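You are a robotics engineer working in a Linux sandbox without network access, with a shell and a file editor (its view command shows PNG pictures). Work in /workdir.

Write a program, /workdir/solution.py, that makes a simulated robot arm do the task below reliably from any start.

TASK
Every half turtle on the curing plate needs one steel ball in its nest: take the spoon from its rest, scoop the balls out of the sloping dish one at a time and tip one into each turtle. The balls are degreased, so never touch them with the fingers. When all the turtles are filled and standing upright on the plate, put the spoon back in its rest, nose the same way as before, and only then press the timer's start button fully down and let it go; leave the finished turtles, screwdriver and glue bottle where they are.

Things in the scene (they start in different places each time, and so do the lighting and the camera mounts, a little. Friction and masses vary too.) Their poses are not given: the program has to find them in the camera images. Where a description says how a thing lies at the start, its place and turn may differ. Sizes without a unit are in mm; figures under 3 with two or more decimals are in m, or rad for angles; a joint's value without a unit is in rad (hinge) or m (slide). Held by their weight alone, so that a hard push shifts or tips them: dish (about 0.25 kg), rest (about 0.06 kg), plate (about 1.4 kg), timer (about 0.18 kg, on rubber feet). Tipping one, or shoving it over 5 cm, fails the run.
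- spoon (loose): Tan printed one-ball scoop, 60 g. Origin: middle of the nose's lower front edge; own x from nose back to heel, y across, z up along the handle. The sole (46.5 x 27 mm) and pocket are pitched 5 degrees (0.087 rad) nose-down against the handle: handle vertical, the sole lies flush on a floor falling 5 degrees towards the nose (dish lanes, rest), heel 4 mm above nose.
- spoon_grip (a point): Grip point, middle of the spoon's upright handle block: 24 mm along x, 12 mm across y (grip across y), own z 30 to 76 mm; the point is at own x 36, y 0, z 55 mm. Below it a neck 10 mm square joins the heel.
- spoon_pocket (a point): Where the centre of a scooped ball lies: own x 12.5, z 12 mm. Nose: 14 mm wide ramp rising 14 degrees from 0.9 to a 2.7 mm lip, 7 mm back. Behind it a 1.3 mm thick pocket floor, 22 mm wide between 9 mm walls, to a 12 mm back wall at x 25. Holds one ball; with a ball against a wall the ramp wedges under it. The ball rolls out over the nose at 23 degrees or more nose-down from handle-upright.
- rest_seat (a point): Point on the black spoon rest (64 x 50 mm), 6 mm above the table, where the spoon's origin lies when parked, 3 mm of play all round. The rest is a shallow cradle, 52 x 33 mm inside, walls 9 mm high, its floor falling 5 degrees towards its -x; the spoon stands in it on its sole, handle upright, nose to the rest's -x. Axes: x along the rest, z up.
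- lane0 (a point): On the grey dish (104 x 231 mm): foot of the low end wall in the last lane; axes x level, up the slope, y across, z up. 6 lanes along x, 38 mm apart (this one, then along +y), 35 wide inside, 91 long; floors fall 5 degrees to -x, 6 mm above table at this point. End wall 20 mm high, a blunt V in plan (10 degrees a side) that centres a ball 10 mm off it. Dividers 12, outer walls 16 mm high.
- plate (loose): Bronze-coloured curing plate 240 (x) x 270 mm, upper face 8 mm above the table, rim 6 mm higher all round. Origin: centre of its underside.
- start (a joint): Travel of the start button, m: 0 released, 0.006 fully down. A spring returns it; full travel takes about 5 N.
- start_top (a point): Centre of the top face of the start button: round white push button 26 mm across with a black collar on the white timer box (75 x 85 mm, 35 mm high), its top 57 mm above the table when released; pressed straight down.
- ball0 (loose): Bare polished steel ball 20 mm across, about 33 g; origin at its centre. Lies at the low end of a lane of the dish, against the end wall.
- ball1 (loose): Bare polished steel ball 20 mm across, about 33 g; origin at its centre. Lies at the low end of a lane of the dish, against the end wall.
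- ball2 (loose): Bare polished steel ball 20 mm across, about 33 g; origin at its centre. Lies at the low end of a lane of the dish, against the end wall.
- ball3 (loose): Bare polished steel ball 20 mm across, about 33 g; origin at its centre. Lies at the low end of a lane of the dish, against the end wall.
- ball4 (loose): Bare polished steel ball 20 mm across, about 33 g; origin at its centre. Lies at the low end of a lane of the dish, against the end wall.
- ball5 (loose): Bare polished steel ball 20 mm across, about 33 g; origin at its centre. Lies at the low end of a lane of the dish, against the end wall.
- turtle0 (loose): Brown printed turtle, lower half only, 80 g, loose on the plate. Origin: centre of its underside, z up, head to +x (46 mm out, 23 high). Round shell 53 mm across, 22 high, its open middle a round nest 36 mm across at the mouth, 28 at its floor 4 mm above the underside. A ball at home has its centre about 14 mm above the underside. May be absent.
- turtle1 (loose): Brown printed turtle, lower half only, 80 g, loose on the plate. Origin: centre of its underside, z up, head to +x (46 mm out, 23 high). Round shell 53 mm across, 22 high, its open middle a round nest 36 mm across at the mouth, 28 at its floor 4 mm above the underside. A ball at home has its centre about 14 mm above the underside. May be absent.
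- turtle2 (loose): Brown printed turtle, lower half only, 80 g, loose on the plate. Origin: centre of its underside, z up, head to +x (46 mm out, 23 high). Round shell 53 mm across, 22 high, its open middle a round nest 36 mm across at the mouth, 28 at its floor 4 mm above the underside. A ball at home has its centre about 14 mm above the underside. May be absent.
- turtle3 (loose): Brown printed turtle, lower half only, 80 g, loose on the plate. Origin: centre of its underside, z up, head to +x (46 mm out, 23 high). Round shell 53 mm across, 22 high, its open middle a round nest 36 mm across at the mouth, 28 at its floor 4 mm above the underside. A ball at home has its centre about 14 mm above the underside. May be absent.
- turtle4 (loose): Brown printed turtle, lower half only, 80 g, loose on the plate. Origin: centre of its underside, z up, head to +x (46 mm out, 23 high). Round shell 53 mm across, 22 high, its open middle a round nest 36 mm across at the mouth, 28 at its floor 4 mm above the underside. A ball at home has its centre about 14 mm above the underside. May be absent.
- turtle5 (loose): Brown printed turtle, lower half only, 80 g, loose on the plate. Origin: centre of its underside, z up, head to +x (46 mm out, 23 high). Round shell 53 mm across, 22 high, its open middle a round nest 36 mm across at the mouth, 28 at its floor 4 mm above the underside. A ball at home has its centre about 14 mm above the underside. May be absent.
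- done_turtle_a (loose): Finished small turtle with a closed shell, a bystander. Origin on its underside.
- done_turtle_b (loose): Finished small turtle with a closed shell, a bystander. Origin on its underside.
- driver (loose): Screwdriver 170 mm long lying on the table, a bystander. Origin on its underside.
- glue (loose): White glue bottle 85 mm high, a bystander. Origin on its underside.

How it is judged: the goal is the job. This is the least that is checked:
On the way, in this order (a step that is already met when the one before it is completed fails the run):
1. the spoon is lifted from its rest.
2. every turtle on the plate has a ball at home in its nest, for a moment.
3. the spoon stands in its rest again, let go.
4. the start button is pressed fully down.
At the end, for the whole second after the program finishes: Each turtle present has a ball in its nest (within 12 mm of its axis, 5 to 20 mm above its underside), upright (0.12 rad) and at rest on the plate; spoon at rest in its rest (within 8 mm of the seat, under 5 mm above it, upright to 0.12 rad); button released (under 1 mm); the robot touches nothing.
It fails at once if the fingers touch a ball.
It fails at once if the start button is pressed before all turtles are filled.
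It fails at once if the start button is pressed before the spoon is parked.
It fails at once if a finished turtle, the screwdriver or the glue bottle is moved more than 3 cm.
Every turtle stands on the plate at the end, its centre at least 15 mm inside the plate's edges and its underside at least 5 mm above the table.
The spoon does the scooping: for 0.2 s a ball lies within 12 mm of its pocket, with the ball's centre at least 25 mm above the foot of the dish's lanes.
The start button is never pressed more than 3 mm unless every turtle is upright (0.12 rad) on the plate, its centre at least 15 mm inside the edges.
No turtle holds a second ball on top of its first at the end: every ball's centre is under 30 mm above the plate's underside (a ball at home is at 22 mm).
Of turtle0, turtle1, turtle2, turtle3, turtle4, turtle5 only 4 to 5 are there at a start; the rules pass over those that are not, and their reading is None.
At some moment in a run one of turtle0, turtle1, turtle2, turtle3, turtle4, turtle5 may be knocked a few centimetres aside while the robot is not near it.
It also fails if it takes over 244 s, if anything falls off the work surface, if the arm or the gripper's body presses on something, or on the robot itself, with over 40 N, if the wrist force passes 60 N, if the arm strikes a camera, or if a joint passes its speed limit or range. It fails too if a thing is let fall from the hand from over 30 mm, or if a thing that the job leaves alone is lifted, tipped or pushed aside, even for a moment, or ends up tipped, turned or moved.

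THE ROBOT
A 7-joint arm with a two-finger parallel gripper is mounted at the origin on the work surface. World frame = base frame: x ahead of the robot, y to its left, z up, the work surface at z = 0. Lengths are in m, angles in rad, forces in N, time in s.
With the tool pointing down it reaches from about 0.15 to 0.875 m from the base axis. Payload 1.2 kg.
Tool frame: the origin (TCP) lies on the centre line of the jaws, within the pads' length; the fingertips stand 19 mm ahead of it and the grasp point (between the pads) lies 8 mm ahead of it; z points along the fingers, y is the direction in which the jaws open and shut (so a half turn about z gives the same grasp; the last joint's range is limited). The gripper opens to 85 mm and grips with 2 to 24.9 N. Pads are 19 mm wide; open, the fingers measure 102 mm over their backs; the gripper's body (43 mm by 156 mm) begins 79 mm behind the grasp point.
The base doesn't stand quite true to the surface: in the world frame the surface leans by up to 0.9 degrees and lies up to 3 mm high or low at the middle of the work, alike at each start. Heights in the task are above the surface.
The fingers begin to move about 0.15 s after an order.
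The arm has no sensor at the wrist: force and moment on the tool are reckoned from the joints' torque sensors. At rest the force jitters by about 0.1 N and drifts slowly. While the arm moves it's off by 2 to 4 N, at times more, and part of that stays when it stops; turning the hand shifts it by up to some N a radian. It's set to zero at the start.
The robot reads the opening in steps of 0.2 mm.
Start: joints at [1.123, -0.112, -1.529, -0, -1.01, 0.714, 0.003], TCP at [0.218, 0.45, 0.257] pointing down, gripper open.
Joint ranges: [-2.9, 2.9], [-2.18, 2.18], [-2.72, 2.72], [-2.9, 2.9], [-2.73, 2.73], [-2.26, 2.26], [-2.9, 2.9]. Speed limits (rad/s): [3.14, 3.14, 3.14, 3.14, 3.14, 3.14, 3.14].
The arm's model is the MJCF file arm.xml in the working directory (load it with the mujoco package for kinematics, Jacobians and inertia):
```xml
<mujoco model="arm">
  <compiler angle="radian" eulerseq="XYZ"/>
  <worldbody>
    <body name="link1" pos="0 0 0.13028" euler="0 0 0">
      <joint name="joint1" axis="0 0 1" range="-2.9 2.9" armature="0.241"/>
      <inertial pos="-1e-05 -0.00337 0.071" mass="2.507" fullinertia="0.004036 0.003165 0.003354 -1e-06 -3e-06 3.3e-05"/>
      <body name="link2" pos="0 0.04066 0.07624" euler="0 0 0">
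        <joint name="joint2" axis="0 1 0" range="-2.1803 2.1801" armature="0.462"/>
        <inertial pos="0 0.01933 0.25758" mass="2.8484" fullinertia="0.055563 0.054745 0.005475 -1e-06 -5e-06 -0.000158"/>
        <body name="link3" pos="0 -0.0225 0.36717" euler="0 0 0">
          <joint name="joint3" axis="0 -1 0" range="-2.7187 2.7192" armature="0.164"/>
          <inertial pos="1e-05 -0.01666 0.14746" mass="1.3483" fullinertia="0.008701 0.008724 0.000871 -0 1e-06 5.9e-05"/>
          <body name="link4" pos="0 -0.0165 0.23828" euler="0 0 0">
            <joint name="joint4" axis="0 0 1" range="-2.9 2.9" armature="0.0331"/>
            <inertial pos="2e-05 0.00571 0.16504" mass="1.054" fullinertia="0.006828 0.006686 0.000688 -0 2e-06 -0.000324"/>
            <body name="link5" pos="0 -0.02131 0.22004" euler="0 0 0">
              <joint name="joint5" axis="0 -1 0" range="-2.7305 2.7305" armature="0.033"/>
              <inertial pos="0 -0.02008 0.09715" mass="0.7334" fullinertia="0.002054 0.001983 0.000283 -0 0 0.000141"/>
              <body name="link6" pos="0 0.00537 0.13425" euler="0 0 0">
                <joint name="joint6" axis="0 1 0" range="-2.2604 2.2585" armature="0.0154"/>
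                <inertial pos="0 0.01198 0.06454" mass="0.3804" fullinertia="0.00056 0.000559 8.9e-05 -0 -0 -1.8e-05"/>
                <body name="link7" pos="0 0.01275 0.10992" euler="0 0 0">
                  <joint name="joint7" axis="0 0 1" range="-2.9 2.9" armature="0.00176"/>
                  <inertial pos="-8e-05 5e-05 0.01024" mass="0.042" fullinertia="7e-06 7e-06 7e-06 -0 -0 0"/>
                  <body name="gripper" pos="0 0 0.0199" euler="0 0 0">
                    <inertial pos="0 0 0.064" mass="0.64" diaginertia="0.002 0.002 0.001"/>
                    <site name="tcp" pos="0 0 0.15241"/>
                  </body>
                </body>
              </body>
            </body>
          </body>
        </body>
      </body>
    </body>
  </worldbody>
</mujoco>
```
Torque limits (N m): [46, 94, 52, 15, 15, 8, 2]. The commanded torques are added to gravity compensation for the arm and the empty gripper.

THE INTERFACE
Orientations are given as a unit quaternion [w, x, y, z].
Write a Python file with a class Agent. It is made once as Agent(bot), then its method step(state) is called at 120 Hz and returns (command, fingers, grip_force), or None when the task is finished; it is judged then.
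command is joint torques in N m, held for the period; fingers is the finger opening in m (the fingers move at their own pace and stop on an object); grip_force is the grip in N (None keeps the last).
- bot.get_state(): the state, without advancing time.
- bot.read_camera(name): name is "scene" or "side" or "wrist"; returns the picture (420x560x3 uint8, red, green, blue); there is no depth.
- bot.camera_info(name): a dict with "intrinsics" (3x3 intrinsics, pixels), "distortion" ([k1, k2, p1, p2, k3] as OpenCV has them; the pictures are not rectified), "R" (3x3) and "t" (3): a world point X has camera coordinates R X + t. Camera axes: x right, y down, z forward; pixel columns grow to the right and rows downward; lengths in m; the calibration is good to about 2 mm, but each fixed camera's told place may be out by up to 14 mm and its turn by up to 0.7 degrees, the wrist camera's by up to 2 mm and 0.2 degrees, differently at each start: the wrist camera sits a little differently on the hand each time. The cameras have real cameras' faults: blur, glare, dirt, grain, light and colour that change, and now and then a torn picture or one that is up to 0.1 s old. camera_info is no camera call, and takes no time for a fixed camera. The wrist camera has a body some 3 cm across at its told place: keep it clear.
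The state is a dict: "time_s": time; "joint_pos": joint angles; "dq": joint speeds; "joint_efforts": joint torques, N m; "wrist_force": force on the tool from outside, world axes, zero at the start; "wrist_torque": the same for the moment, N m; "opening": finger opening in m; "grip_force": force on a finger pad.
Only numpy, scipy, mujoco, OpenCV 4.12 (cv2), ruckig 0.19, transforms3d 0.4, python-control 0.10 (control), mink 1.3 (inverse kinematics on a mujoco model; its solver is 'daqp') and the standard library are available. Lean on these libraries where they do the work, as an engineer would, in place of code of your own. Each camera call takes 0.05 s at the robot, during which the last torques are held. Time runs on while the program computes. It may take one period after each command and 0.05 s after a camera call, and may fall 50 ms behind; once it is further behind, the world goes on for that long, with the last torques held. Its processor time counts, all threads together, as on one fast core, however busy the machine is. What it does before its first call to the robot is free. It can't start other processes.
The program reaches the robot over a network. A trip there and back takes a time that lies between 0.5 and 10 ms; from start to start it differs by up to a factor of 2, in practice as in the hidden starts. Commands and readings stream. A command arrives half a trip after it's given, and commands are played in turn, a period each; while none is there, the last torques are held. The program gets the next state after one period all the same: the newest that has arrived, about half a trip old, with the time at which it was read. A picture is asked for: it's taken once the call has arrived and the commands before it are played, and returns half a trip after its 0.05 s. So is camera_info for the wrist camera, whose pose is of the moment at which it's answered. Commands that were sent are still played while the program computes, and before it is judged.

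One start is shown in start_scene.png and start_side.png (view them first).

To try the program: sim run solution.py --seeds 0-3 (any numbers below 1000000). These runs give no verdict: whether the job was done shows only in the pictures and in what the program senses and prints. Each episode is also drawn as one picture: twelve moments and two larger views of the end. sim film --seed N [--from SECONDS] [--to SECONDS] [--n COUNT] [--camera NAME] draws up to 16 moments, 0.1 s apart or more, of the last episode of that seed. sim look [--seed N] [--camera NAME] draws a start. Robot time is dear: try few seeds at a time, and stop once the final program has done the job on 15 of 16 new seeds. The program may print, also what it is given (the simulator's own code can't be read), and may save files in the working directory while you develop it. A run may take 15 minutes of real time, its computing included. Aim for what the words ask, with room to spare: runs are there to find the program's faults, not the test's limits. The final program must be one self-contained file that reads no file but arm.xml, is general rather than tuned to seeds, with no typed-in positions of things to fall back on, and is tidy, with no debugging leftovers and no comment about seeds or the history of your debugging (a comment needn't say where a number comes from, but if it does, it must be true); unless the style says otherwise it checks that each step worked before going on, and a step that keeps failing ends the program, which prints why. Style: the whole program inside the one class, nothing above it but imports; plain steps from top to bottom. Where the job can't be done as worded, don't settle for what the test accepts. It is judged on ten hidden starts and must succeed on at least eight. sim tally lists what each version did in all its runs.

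View /workdir/start_scene.png

View /workdir/start_side.png

```bash
cd /workdir; ls -la; sim --help; sim run --help; sim look --help; sim film --help; nproc; python -V
```

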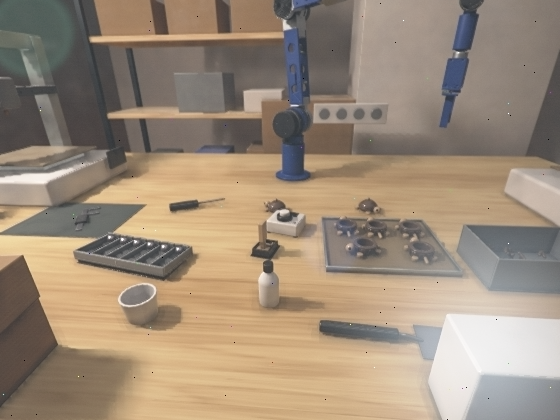

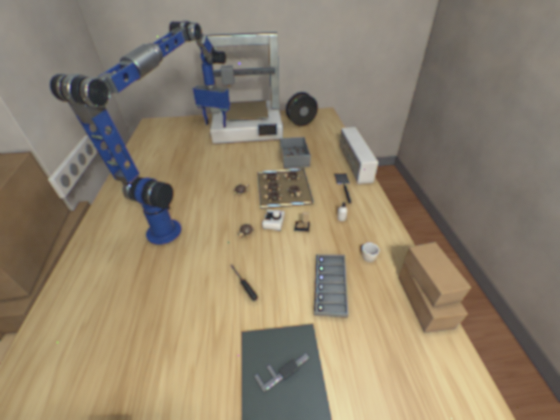

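```text
total 536
drwxr-xr-x  3 agent agent   4096 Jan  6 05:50 .
drwxr-xr-x 23 root  root    4096 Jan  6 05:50 ..
-rw-r--r--  1 agent agent   2393 Jan  1  1970 arm.xml
drwxr-xr-x  2 agent agent   4096 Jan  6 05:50 pics
-rw-r--r--  1 agent agent 281544 Jan  1  1970 start_scene.png
-rw-r--r--  1 agent agent 246069 Jan  1  1970 start_side.png
usage: sim [-h] {run,look,film,tally} ...

positional arguments:
  {run,look,film,tally}

options:
  -h, --help            show this help message and exit
usage: sim run [-h] [--seeds SEEDS] [--film] program

positional arguments:
  program

options:
  -h, --help     show this help message and exit
  --seeds SEEDS
  --film
usage: sim look [-h] [--seed SEED] [--camera CAMERA]

options:
  -h, --help       show this help message and exit
  --seed SEED
  --camera CAMERA
usage: sim film [-h] [--seed SEED] [--from START] [--to STOP] [--n N]
                [--camera CAMERA]

options:
  -h, --help       show this help message and exit
  --seed SEED
  --from START
  --to STOP
  --n N
  --camera CAMERA
4
Python 3.13.15
```

```bash
cd /workdir; for s in 0 1 2 3 4 5 6 7; do sim look --seed $s --camera side; sim look --seed $s --camera scene; done; sim look --seed 0 --camera wrist; ls pics; sim tally
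```

```text
picture: /workdir/pics/look_1.png
picture: /workdir/pics/look_2.png
picture: /workdir/pics/look_3.png
picture: /workdir/pics/look_4.png
picture: /workdir/pics/look_5.png
picture: /workdir/pics/look_6.png
picture: /workdir/pics/look_7.png
picture: /workdir/pics/look_8.png
picture: /workdir/pics/look_9.png
picture: /workdir/pics/look_10.png
picture: /workdir/pics/look_11.png
picture: /workdir/pics/look_12.png
picture: /workdir/pics/look_13.png
picture: /workdir/pics/look_14.png
picture: /workdir/pics/look_15.png
picture: /workdir/pics/look_16.png
picture: /workdir/pics/look_17.png
look_1.png
look_10.png
look_11.png
look_12.png
look_13.png
look_14.png
look_15.png
look_16.png
look_17.png
look_2.png
look_3.png
look_4.png
look_5.png
look_6.png
look_7.png
look_8.png
look_9.png
no runs yet
```

```bash
cd /workdir; mkdir -p dev; cat > dev/mont.py <<'E'
import sys,cv2,numpy as np
out=sys.argv[1]; nc=int(sys.argv[2]); ims=[cv2.imread(f) for f in sys.argv[3:]]
while len(ims)%nc: ims.append(ims[0]*0)
cv2.imwrite(out,np.vstack([np.hstack(ims[i:i+nc]) for i in range(0,len(ims),nc)]))
E
python dev/mont.py dev/a.png 3 pics/look_{1,3,5,7,9,11,13,15,17}.png; python dev/mont.py dev/b.png 3 pics/look_{2,4,6,8,10,12,14,16}.png
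```

View /workdir/dev/a.png

View /workdir/dev/b.png

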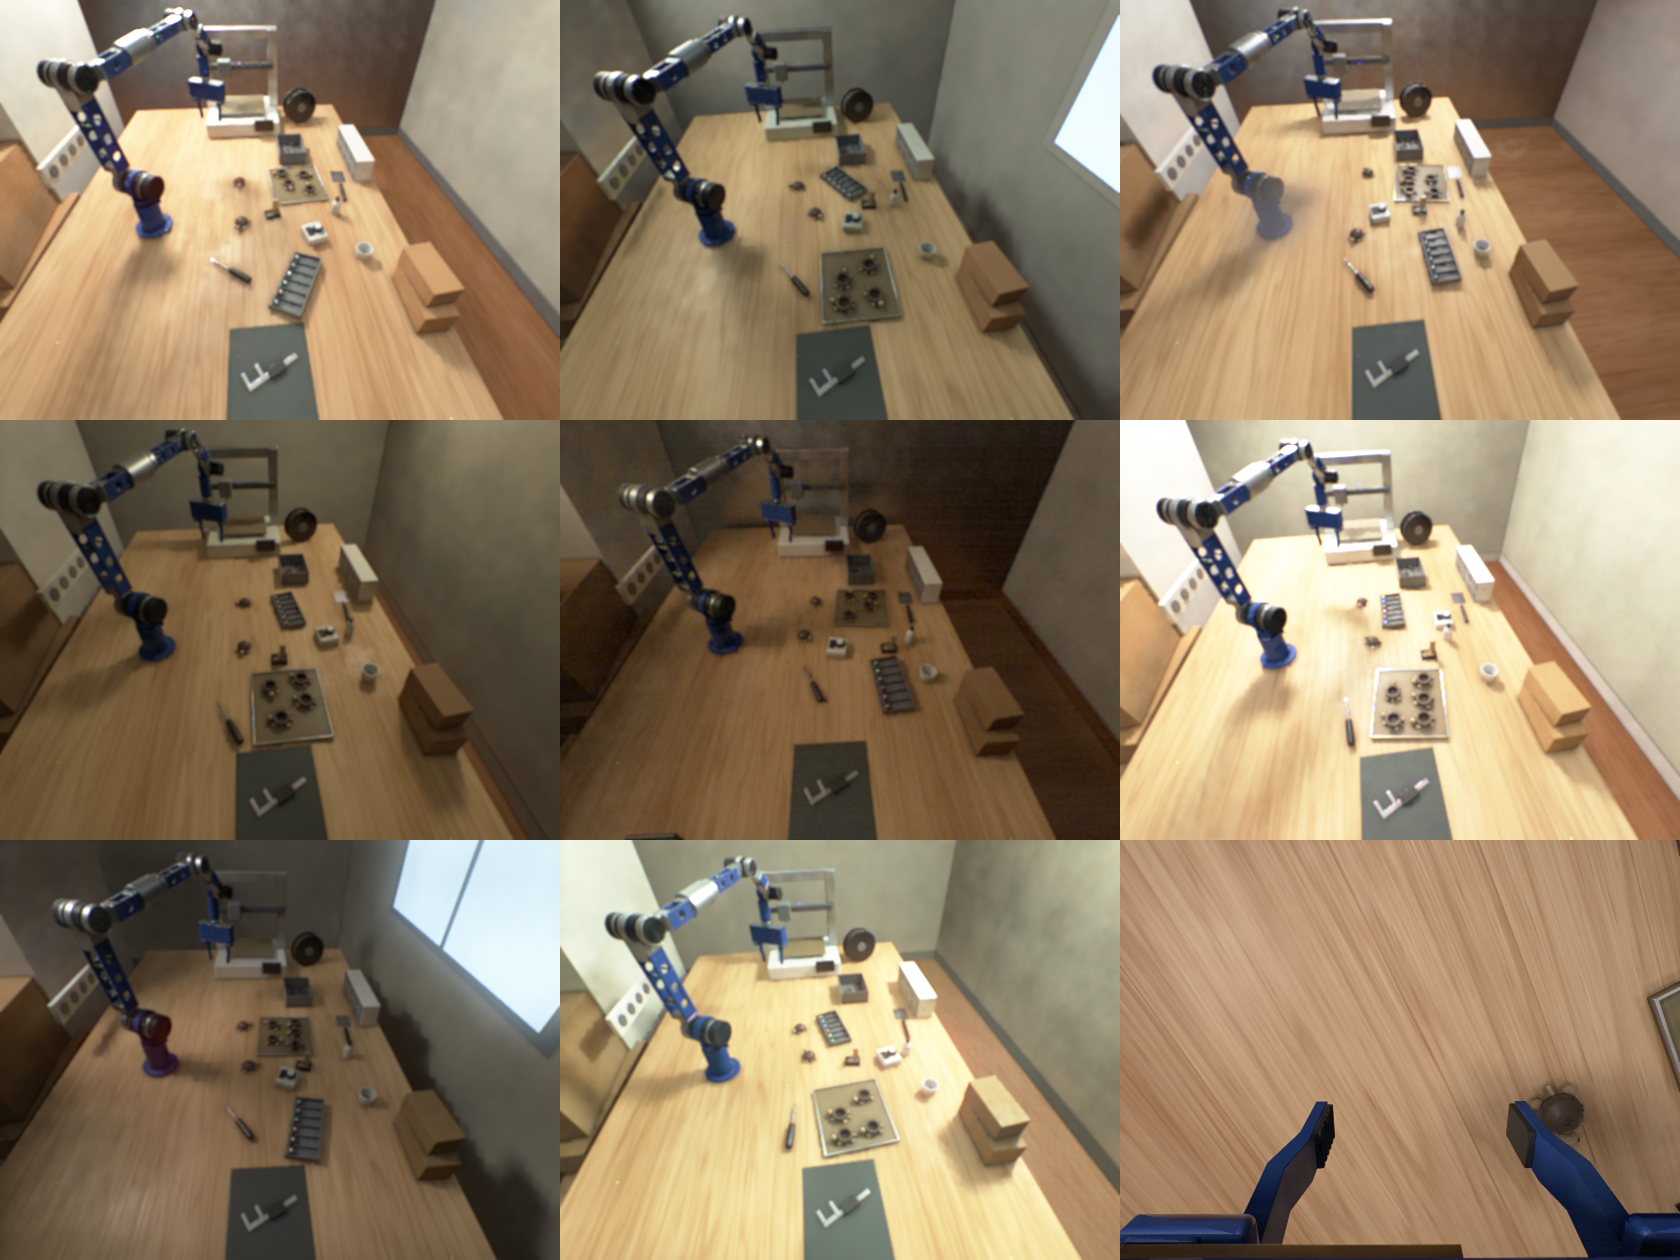

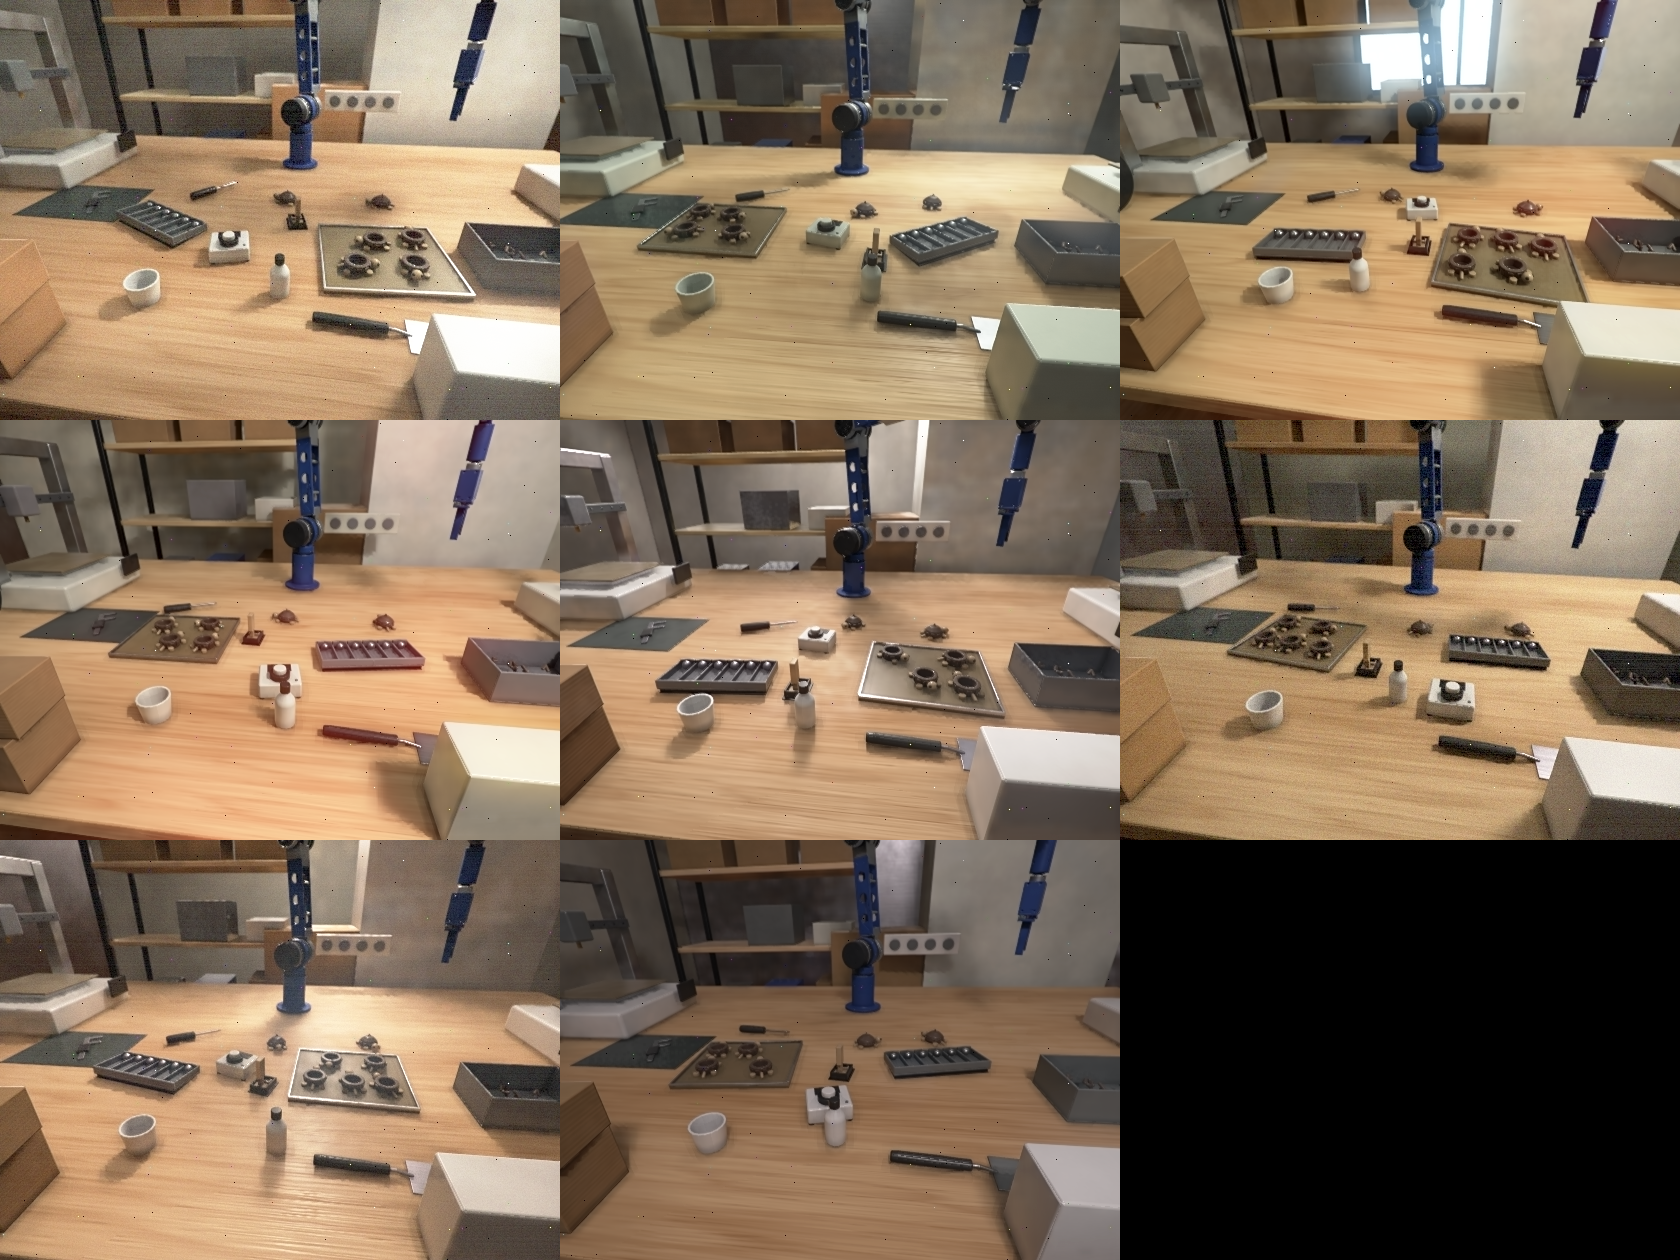

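```bash
cd /workdir; cat > dev/p0.py <<'E'
import numpy as np, mujoco, time
class Agent:
    def __init__(s,bot):
        np.set_printoptions(precision=4,suppress=True)
        m=mujoco.MjModel.from_xml_path('arm.xml'); d=mujoco.MjData(m)
        st=bot.get_state(); print(st)
        d.qpos[:]=st['joint_pos']; mujoco.mj_forward(m,d)
        p=d.site_xpos[0]; R=d.site_xmat[0].reshape(3,3); print(p,R)
        for c in ['scene','side','wrist']:
            i=bot.camera_info(c); print(c,i); Rc=np.array(i['R']); pc=-Rc.T@i['t']; print('pos',pc)
        print(R.T@(pc-p), R.T@Rc.T)
        s.n=0
    def step(s,st):
        s.n+=1
        if s.n<6 or s.n==30: print(st)
        if s.n>30: return None
        return np.zeros(7),0.085,None
E
sim run dev/p0.py --seeds 0
```

```text
seed 0: ran (1.57 s)
  peaks (forces smoothed over 0.04 s; joint_speed as a share of its limit): {'wrist_N': 0.71, 'joint_speed': 0.05}
  printed:
    {'time_s': 0.0, 'joint_pos': array([ 1.1202, -0.1079, -1.5337,  0.0029, -1.0156,  0.7133,  0.0035]), 'dq': array([-0.0027, -0.0011, -0.0022, -0.0001,  0.0013,  0.0042,  0.0004]), 'joint_efforts': array([  0.0355, -12.9989,  15.3029,  -0.2416,   1.2463,   0.0577,
             0.057 ]), 'wrist_force': array([0., 0., 0.]), 'wrist_torque': array([-0.0019, -0.0012, -0.0028]), 'grip_force': 0.0, 'opening': 0.08468}
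    [0.2167 0.447  0.2529] [[-0.4382 -0.8989 -0.0083]
     [-0.8988  0.4382 -0.0105]
     [ 0.0131  0.0028 -0.9999]]
    scene {'intrinsics': array([[305.0833,   0.    , 279.7917],
           [  0.    , 305.0833, 209.7917],
           [  0.    ,   0.    ,   1.    ]]), 'distortion': array([0., 0., 0., 0., 0.]), 'R': array([[-0.1273,  0.9918,  0.0147],
           [ 0.4544,  0.0715, -0.8879],
           [-0.8817, -0.1064, -0.4598]]), 't': array([ 0.0773, -0.1674,  1.2163])}
    pos [1.1582 0.0647 0.4094]
    side {'intrinsics': array([[292.25,   0.  , 284.25],
           [  0.  , 292.25, 210.75],
           [  0.  ,   0.  ,   1.  ]]), 'distortion': array([-0.0207,  0.    ,  0.    ,  0.    ,  0.    ]), 'R': array([[ 0.995 , -0.0997,  0.009 ],
           [-0.0595, -0.6619, -0.7472],
           [ 0.0804,  0.7429, -0.6645]]), 't': array([-0.5093,  0.0604,  1.1565])}
    pos [ 0.4173 -0.87    0.8182]
    wrist {'intrinsics': array([[343.9625,   0.    , 281.4513],
           [  0.    , 343.5337, 210.8125],
           [  0.    ,   0.    ,   1.    ]]), 'distortion': array([-0.0536,  0.0594, -0.0008, -0.    , -0.0202]), 'R': array([[ 0.899 , -0.4379, -0.0044],
           [-0.4158, -0.8568,  0.3049],
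           [-0.1373, -0.2723, -0.9524]]), 't': array([0.0111, 0.4324, 0.5424])}
    pos [0.2443 0.523  0.3848]
    [-0.0787  0.0088 -0.1329] [[-0.0004  0.9563  0.2924]
     [-1.     -0.0008  0.0014]
     [ 0.0016 -0.2924  0.9563]]
    {'time_s': 0.0083, 'joint_pos': array([ 1.1203, -0.1079, -1.5338,  0.0029, -1.0157,  0.7124,  0.0035]), 'dq': array([-0.0007, -0.0004, -0.0007,  0.0021, -0.0044,  0.0008, -0.0002]), 'joint_efforts': array([  0.3135, -13.1876,  15.533 ,  -0.0867,   1.4887,  -0.0687,
             0.1123]), 'wrist_force': array([ 0.1142, -0.4589, -0.2619]), 'wrist_torque': array([-0.072 , -0.0475, -0.003 ]), 'grip_force': 0.0, 'opening': 0.08468}
    {'time_s': 0.0167, 'joint_pos': array([ 1.1204, -0.1079, -1.5339,  0.0028, -1.0158,  0.7115,  0.0034]), 'dq': array([ 0.0013, -0.0001,  0.0002, -0.0007,  0.0023, -0.0012, -0.0005]), 'joint_efforts': array([  0.4652, -13.4024,  15.6238,   0.084 ,   1.2706,   0.0168,
             0.008 ]), 'wrist_force': array([ 1.0473, -0.1111, -0.9853]), 'wrist_torque': array([ 0.0056, -0.1193,  0.0243]), 'grip_force': 0.0, 'opening': 0.08468}
    {'time_s': 0.025, 'joint_pos': array([ 1.1204, -0.1078, -1.5339,  0.0028, -1.0157,  0.7109,  0.0035]), 'dq': array([ 0.0027,  0.0014, -0.0018, -0.0009,  0.0029, -0.0003,  0.0005]), 'joint_efforts': array([  0.2754, -13.3865,  15.736 ,  -0.0788,   1.2777,   0.0473,
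             0.0134]), 'wrist_force': array([ 0.9596,  0.1827, -1.5401]), 'wrist_torque': array([ 0.0437, -0.1002,  0.019 ]), 'grip_force': 0.0, 'opening': 0.08468}
    {'time_s': 0.0333, 'joint_pos': array([ 1.1204, -0.1078, -1.5339,  0.0029, -1.0153,  0.711 ,  0.0035]), 'dq': array([ 0.0014,  0.0004, -0.0008, -0.0009,  0.0003,  0.0011,  0.0016]), 'joint_efforts': array([  0.2468, -13.43  ,  15.7056,  -0.0499,   1.3584,   0.0724,
            -0.0571]), 'wrist_force': array([ 0.7227, -0.0233, -0.9251]), 'wrist_torque': array([-0.0282, -0.0618, -0.0006]), 'grip_force': 0.0, 'opening': 0.08468}
    {'time_s': 0.0417, 'joint_pos': array([ 1.1205, -0.1077, -1.5339,  0.0029, -1.0153,  0.7109,  0.0035]), 'dq': array([ 0.0014,  0.0003, -0.0002,  0.0009, -0.0005, -0.0008,  0.0003]), 'joint_efforts': array([  0.6793, -13.2899,  15.4366,   0.154 ,   1.2755,   0.1685,
             0.0186]), 'wrist_force': array([ 1.5798,  0.3311, -0.9868]), 'wrist_torque': array([ 0.0329, -0.2019,  0.0393]), 'grip_force': 0.0, 'opening': 0.08468}
    {'time_s': 0.25, 'joint_pos': array([ 1.1202, -0.1079, -1.5339,  0.0028, -1.0159,  0.7116,  0.0035]), 'dq': array([-0.0013,  0.001 ,  0.0024, -0.0009,  0.0006, -0.0002,  0.0005]), 'joint_efforts': array([ -0.2544, -13.3301,  16.046 ,  -0.5327,   1.7595,  -0.3288,
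            -0.2179]), 'wrist_force': array([-1.1014, -0.9172, -0.9186]), 'wrist_torque': array([-0.0977,  0.196 , -0.0633]), 'grip_force': 0.0, 'opening': 0.08468}
seed 0 drawn, picture: /workdir/pics/film_1_0.png
1 run
```

```bash
cd /workdir; mkdir -p data; cat > dev/p1.py <<'E'
import numpy as np, mujoco, time, mink, pickle, cv2, os
from scipy.spatial.transform import Rotation as Rot
class Agent:
    DT=1/120
    def __init__(s,bot):
        np.set_printoptions(precision=4,suppress=True)
        s.bot=bot
        s.m=mujoco.MjModel.from_xml_path('arm.xml'); s.d=mujoco.MjData(s.m)
        s.m.opt.gravity[:]=0
        s.cfg=mink.Configuration(s.m)
        s.ft=mink.FrameTask('tcp','site',1.0,0.3)
        s.pt=mink.PostureTask(s.m,cost=1e-3,gain=0.02)
        s.pt.set_target(np.array([0,0.1,-1.4,0,-1.0,0.6,0]))
        s.lim=[mink.ConfigurationLimit(s.m)]
        s.st=bot.get_state(); s.q=s.st['joint_pos'].copy(); s.v=np.zeros(7); s.a=np.zeros(7); s.I=np.zeros(7)
        s.cfg.update(s.q); s.p,s.R=s.fk(s.q)
        s.log=[]; s.pics=[]; s.g=s.run(); s.fing=0.085
    def fk(s,q):
        s.d.qpos[:]=q; mujoco.mj_kinematics(s.m,s.d)
        return s.d.site_xpos[0].copy(), s.d.site_xmat[0].reshape(3,3).copy()
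    def down(s,yaw,pitch=0):
        return Rot.from_euler('ZY',[yaw,pitch]).as_matrix()@np.diag([-1.,1,-1])
    def setp(s,p,R):
        s.p,s.R=p,R
        s.ft.set_target(mink.SE3.from_rotation_and_translation(mink.SO3.from_matrix(R),p))
        v=mink.solve_ik(s.cfg,[s.ft,s.pt],s.DT,'daqp',damping=1e-5,limits=s.lim)
        s.cfg.integrate_inplace(v,s.DT); s.a=(v-s.v)/s.DT; s.v=v; s.q=s.cfg.q.copy()
    def move(s,p,R,T):
        p0,R0=s.p,s.R; rv=Rot.from_matrix(R@R0.T).as_rotvec(); n=int(T/s.DT); p=np.array(p)
        for i in range(1,n+1):
            u=i/n; u=u**3*(10-15*u+6*u*u)
            s.setp(p0+u*(p-p0),Rot.from_rotvec(rv*u).as_matrix()@R0); yield
        s.v=np.zeros(7); s.a=np.zeros(7)
    def wait(s,T):
        for i in range(int(T/s.DT)): yield
    def snap(s,cam='wrist'):
        im=s.bot.read_camera(cam); yield
        info=s.bot.camera_info(cam); yield
        s.pics.append(dict(cam=cam,im=im,info=info,q=s.st['joint_pos'].copy(),tool=s.fk(s.st['joint_pos']),t=s.st['time_s']))
    def run(s):
        yield from s.snap('side'); yield from s.snap('scene')
        for y in (0.24,0,-0.24):
            yield from s.move([0.48,y,0.30],s.down(0),2.0 if y>0 else 1.3); yield from s.wait(0.5); yield from s.snap()
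        for x,y in ((0.48,-0.24),(0.42,0),(0.54,0),(0.48,0.24)):
            yield from s.move([x,y,0.15],s.down(0),1.5); yield from s.wait(0.6); yield from s.snap()
        yield from s.move([0.52,0.24,0.15],s.down(0),2.5); yield from s.wait(0.6)
        yield from s.move([0.52,0.24,0.13],s.down(0),2.5); yield from s.wait(0.6)
        k=len(os.listdir('data'))
        pickle.dump(dict(log=np.array(s.log),pics=s.pics),open(f'data/p1_{k}.pkl','wb'))
    def step(s,st):
        s.st=st; t0=time.process_time()
        try: next(s.g)
        except StopIteration: return None
        q,dq=st['joint_pos'],st['dq']
        s.d.qpos[:]=q; s.d.qvel[:]=s.v; mujoco.mj_forward(s.m,s.d); M=np.zeros((7,7)); mujoco.mj_fullM(s.m,s.d,M) if s.new() else mujoco.mj_fullM(s.m,M,s.d.qM)
        e=s.q-2*s.DT*s.v-q
        s.I+=M@(e*1500*s.DT)
        tau=M@(s.a+400*e+32*(s.v-dq))+s.d.qfrc_bias+s.I
        s.log.append(np.r_[st['time_s'],s.q,s.v,q,dq,tau,st['joint_efforts'],st['wrist_force'],s.I,time.process_time()-t0])
        return tau,s.fing,None
    def new(s): return not hasattr(s.d,'qM')
E
python -c "import mujoco;print(mujoco.__version__, mujoco.mj_fullM.__doc__)"; python -c "import matplotlib; print('mpl')"
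```

```text
3.10.0 mj_fullM(m: mujoco._structs.MjModel, d: mujoco._structs.MjData, dst: typing.Annotated[numpy.typing.NDArray[numpy.float64], "[m, n]", "flags.writeable", "flags.c_contiguous"]) -> None

Convert sparse inertia matrix into full (i.e. dense) matrix.

mpl
```

```bash
cd /workdir; sed -i 's/ if s.new() else mujoco.mj_fullM(s.m,M,s.d.qM)//' dev/p1.py; sim run dev/p1.py --seeds 0; ls data
cat > dev/a1.py <<'E'
import pickle,numpy as np,cv2,sys,matplotlib.pyplot as plt
np.set_printoptions(precision=4,suppress=True,linewidth=160)
D=pickle.load(open(sys.argv[1],'rb')); L=D['log']; t=L[:,0]
qd,v,q,dq,tau,eff=[L[:,1+7*i:8+7*i] for i in range(6)]; F=L[:,43:46]; I=L[:,46:53]
f,a=plt.subplots(8,2,figsize=(18,15))
for j in range(7):
    a[j,0].plot(t,1e3*(qd-2/120*v-q)[:,j]); a[j,0].plot(t,v[:,j]*5); a[j,0].grid(); a[j,1].plot(t,tau[:,j]); a[j,1].plot(t,I[:,j]); a[j,1].grid()
a[7,0].plot(t,F); a[7,1].plot(t,L[:,53]); plt.tight_layout(); plt.savefig('dev/a.png',dpi=90)
ims=[]
for p in D['pics']:
    if p['cam']=='wrist':
        i=p['info']; pp,R=p['tool']; print(pp,R.T@(-i['R'].T@i['t']-pp),cv2.Rodrigues(R.T@i['R'].T)[0].ravel()); ims.append(p['im'][...,::-1])
while len(ims)%3: ims.append(ims[0]*0)
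cv2.imwrite('dev/b.png',np.vstack([np.hstack(ims[i:i+3]) for i in range(0,len(ims),3)]))
E
python dev/a1.py data/p1_0.pkl
```

View /workdir/dev/a.png

View /workdir/dev/b.png

```text
seed 0: stopped at 8.72 s: joint 5 passed its speed limit (8.72 s)
  peaks (forces smoothed over 0.04 s; joint_speed as a share of its limit): {'wrist_N': 26.36, 'joint_speed': 1.18}
seed 0 drawn, picture: /workdir/pics/film_2_0.png
1 run
Traceback (most recent call last):
  File "/workdir/dev/a1.py", line 3, in <module>
    D=pickle.load(open(sys.argv[1],'rb')); L=D['log']; t=L[:,0]
                  ~~~~^^^^^^^^^^^^^^^^^^
FileNotFoundError: [Errno 2] No such file or directory: 'data/p1_0.pkl'
```

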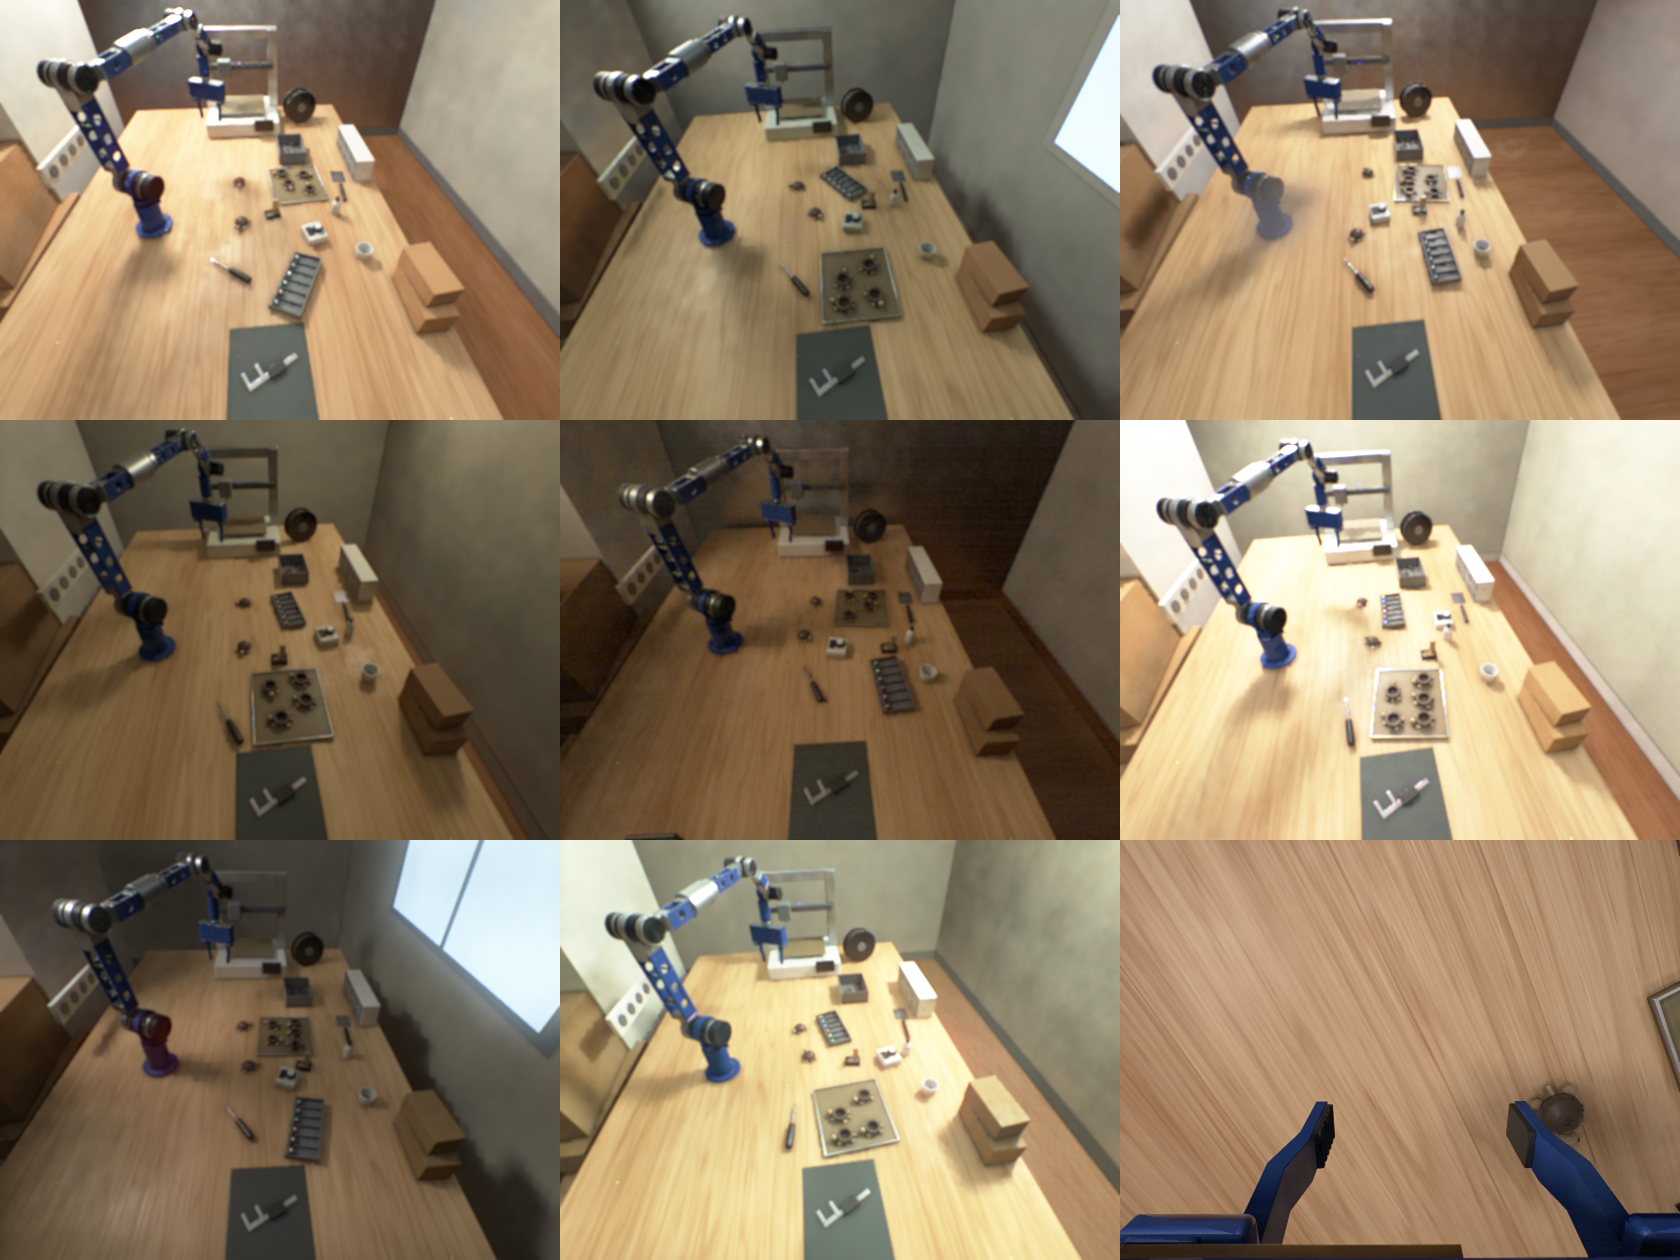

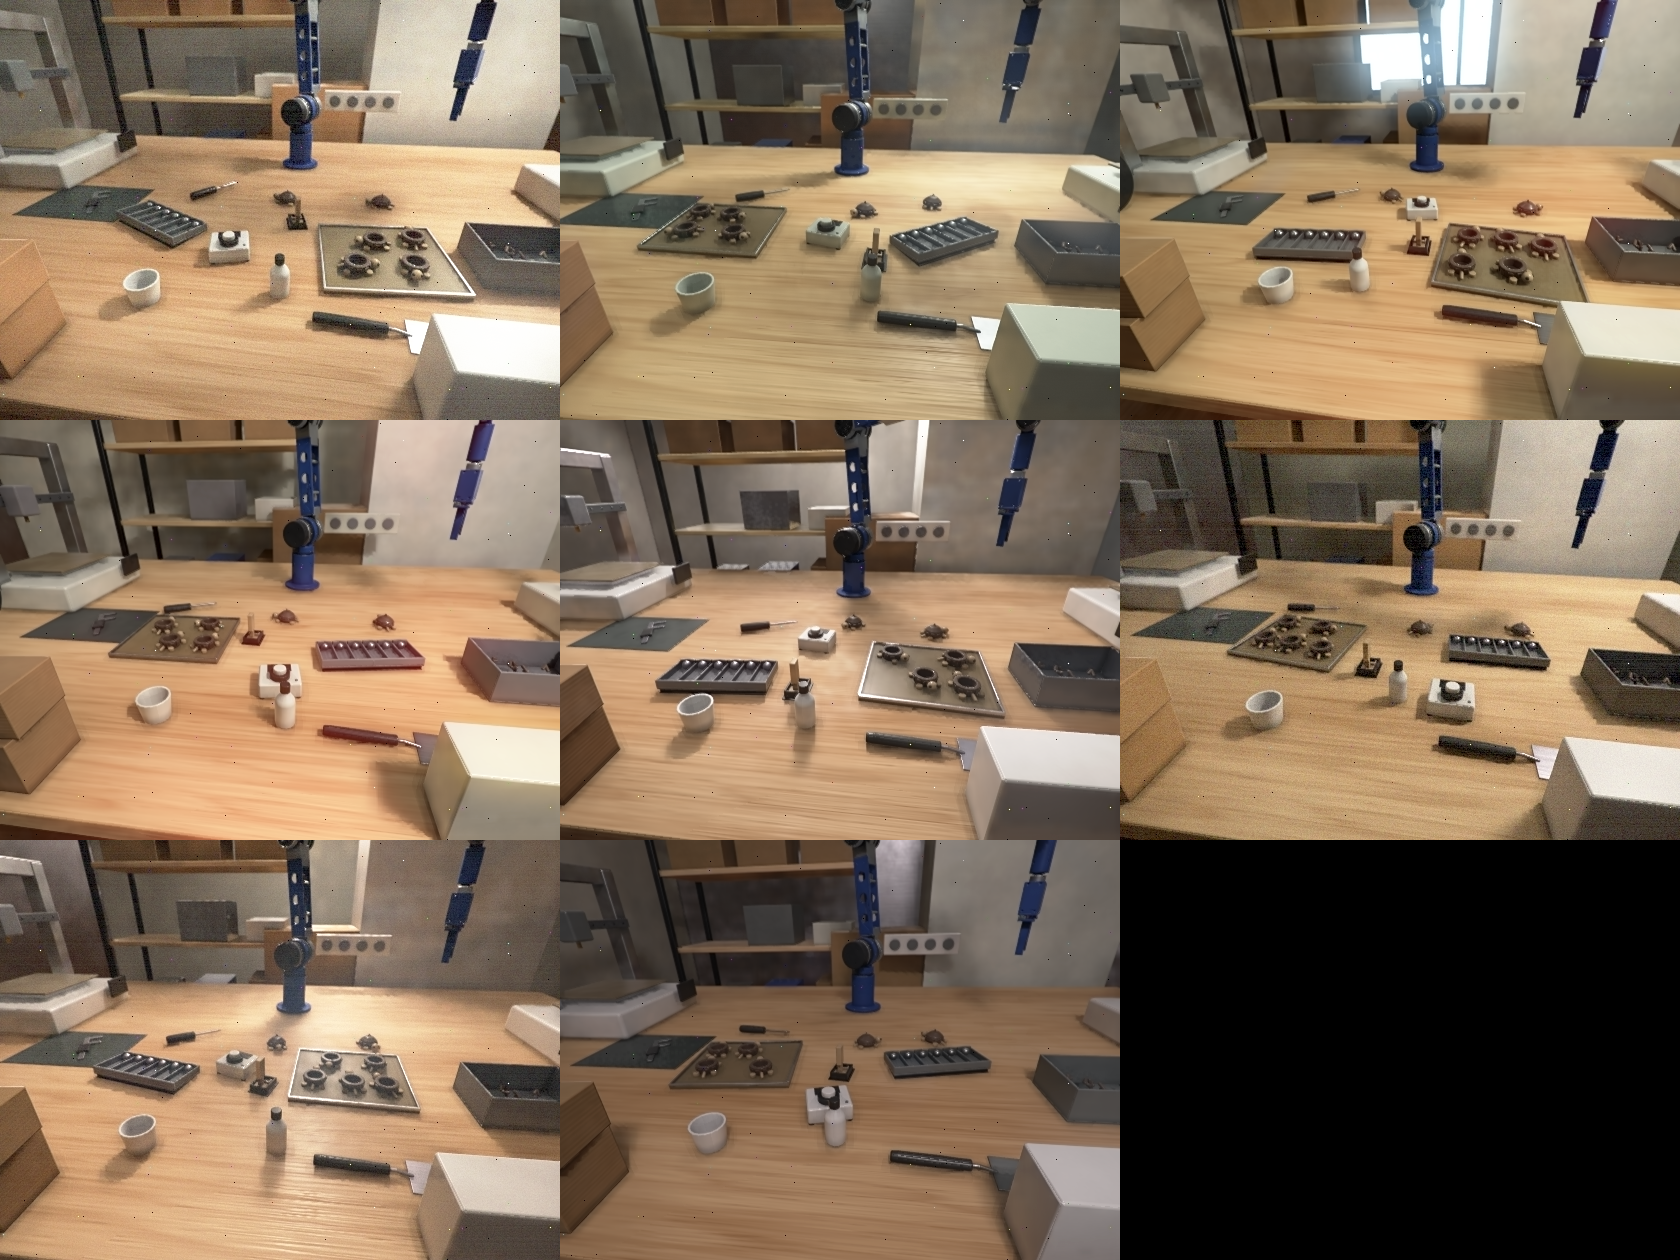

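```bash
cd /workdir; python - <<'E'
s=open('dev/p1.py').read()
s=s.replace("cost=1e-3,gain=0.02)","cost=np.array([0,1,1,0,1,1,0])*2e-3)").replace("        s.pt.set_target(np.array([0,0.1,-1.4,0,-1.0,0.6,0]))\n","")
s=s.replace("s.cfg.update(s.q);","s.pt.set_target(s.q); s.cfg.update(s.q);").replace("damping=1e-5","damping=1e-9")
s=s.replace("        k=len(os.listdir('data'))\n        pickle.dump(dict(log=np.array(s.log),pics=s.pics),open(f'data/p1_{k}.pkl','wb'))","        s.dump()\n    def dump(s):\n        pickle.dump(dict(log=np.array(s.log),pics=s.pics),open(f'data/p1_{s.k}.pkl','wb'))")
s=s.replace("s.log=[];","s.k=len(os.listdir('data')); s.log=[];")
s=s.replace("        return tau,","        if np.abs(dq-s.v).max()>0.8: s.dump(); print('unstable'); return None\n        return tau,")
open('dev/p1.py','w').write(s)
E
rm dev/a.png dev/b.png; sim run dev/p1.py --seeds 0; python dev/a1.py data/p1_0.pkl
```

View /workdir/dev/a.png

```text
seed 0: ran (3.16 s)
  peaks (forces smoothed over 0.04 s; joint_speed as a share of its limit): {'wrist_N': 11.04, 'joint_speed': 0.67}
  printed:
    unstable
seed 0 drawn, picture: /workdir/pics/film_3_0.png
1 run
Traceback (most recent call last):
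  File "/workdir/dev/a1.py", line 14, in <module>
    cv2.imwrite('dev/b.png',np.vstack([np.hstack(ims[i:i+3]) for i in range(0,len(ims),3)]))
                            ~~~~~~~~~^^^^^^^^^^^^^^^^^^^^^^^^^^^^^^^^^^^^^^^^^^^^^^^^^^^^^^
ValueError: need at least one array to concatenate
```

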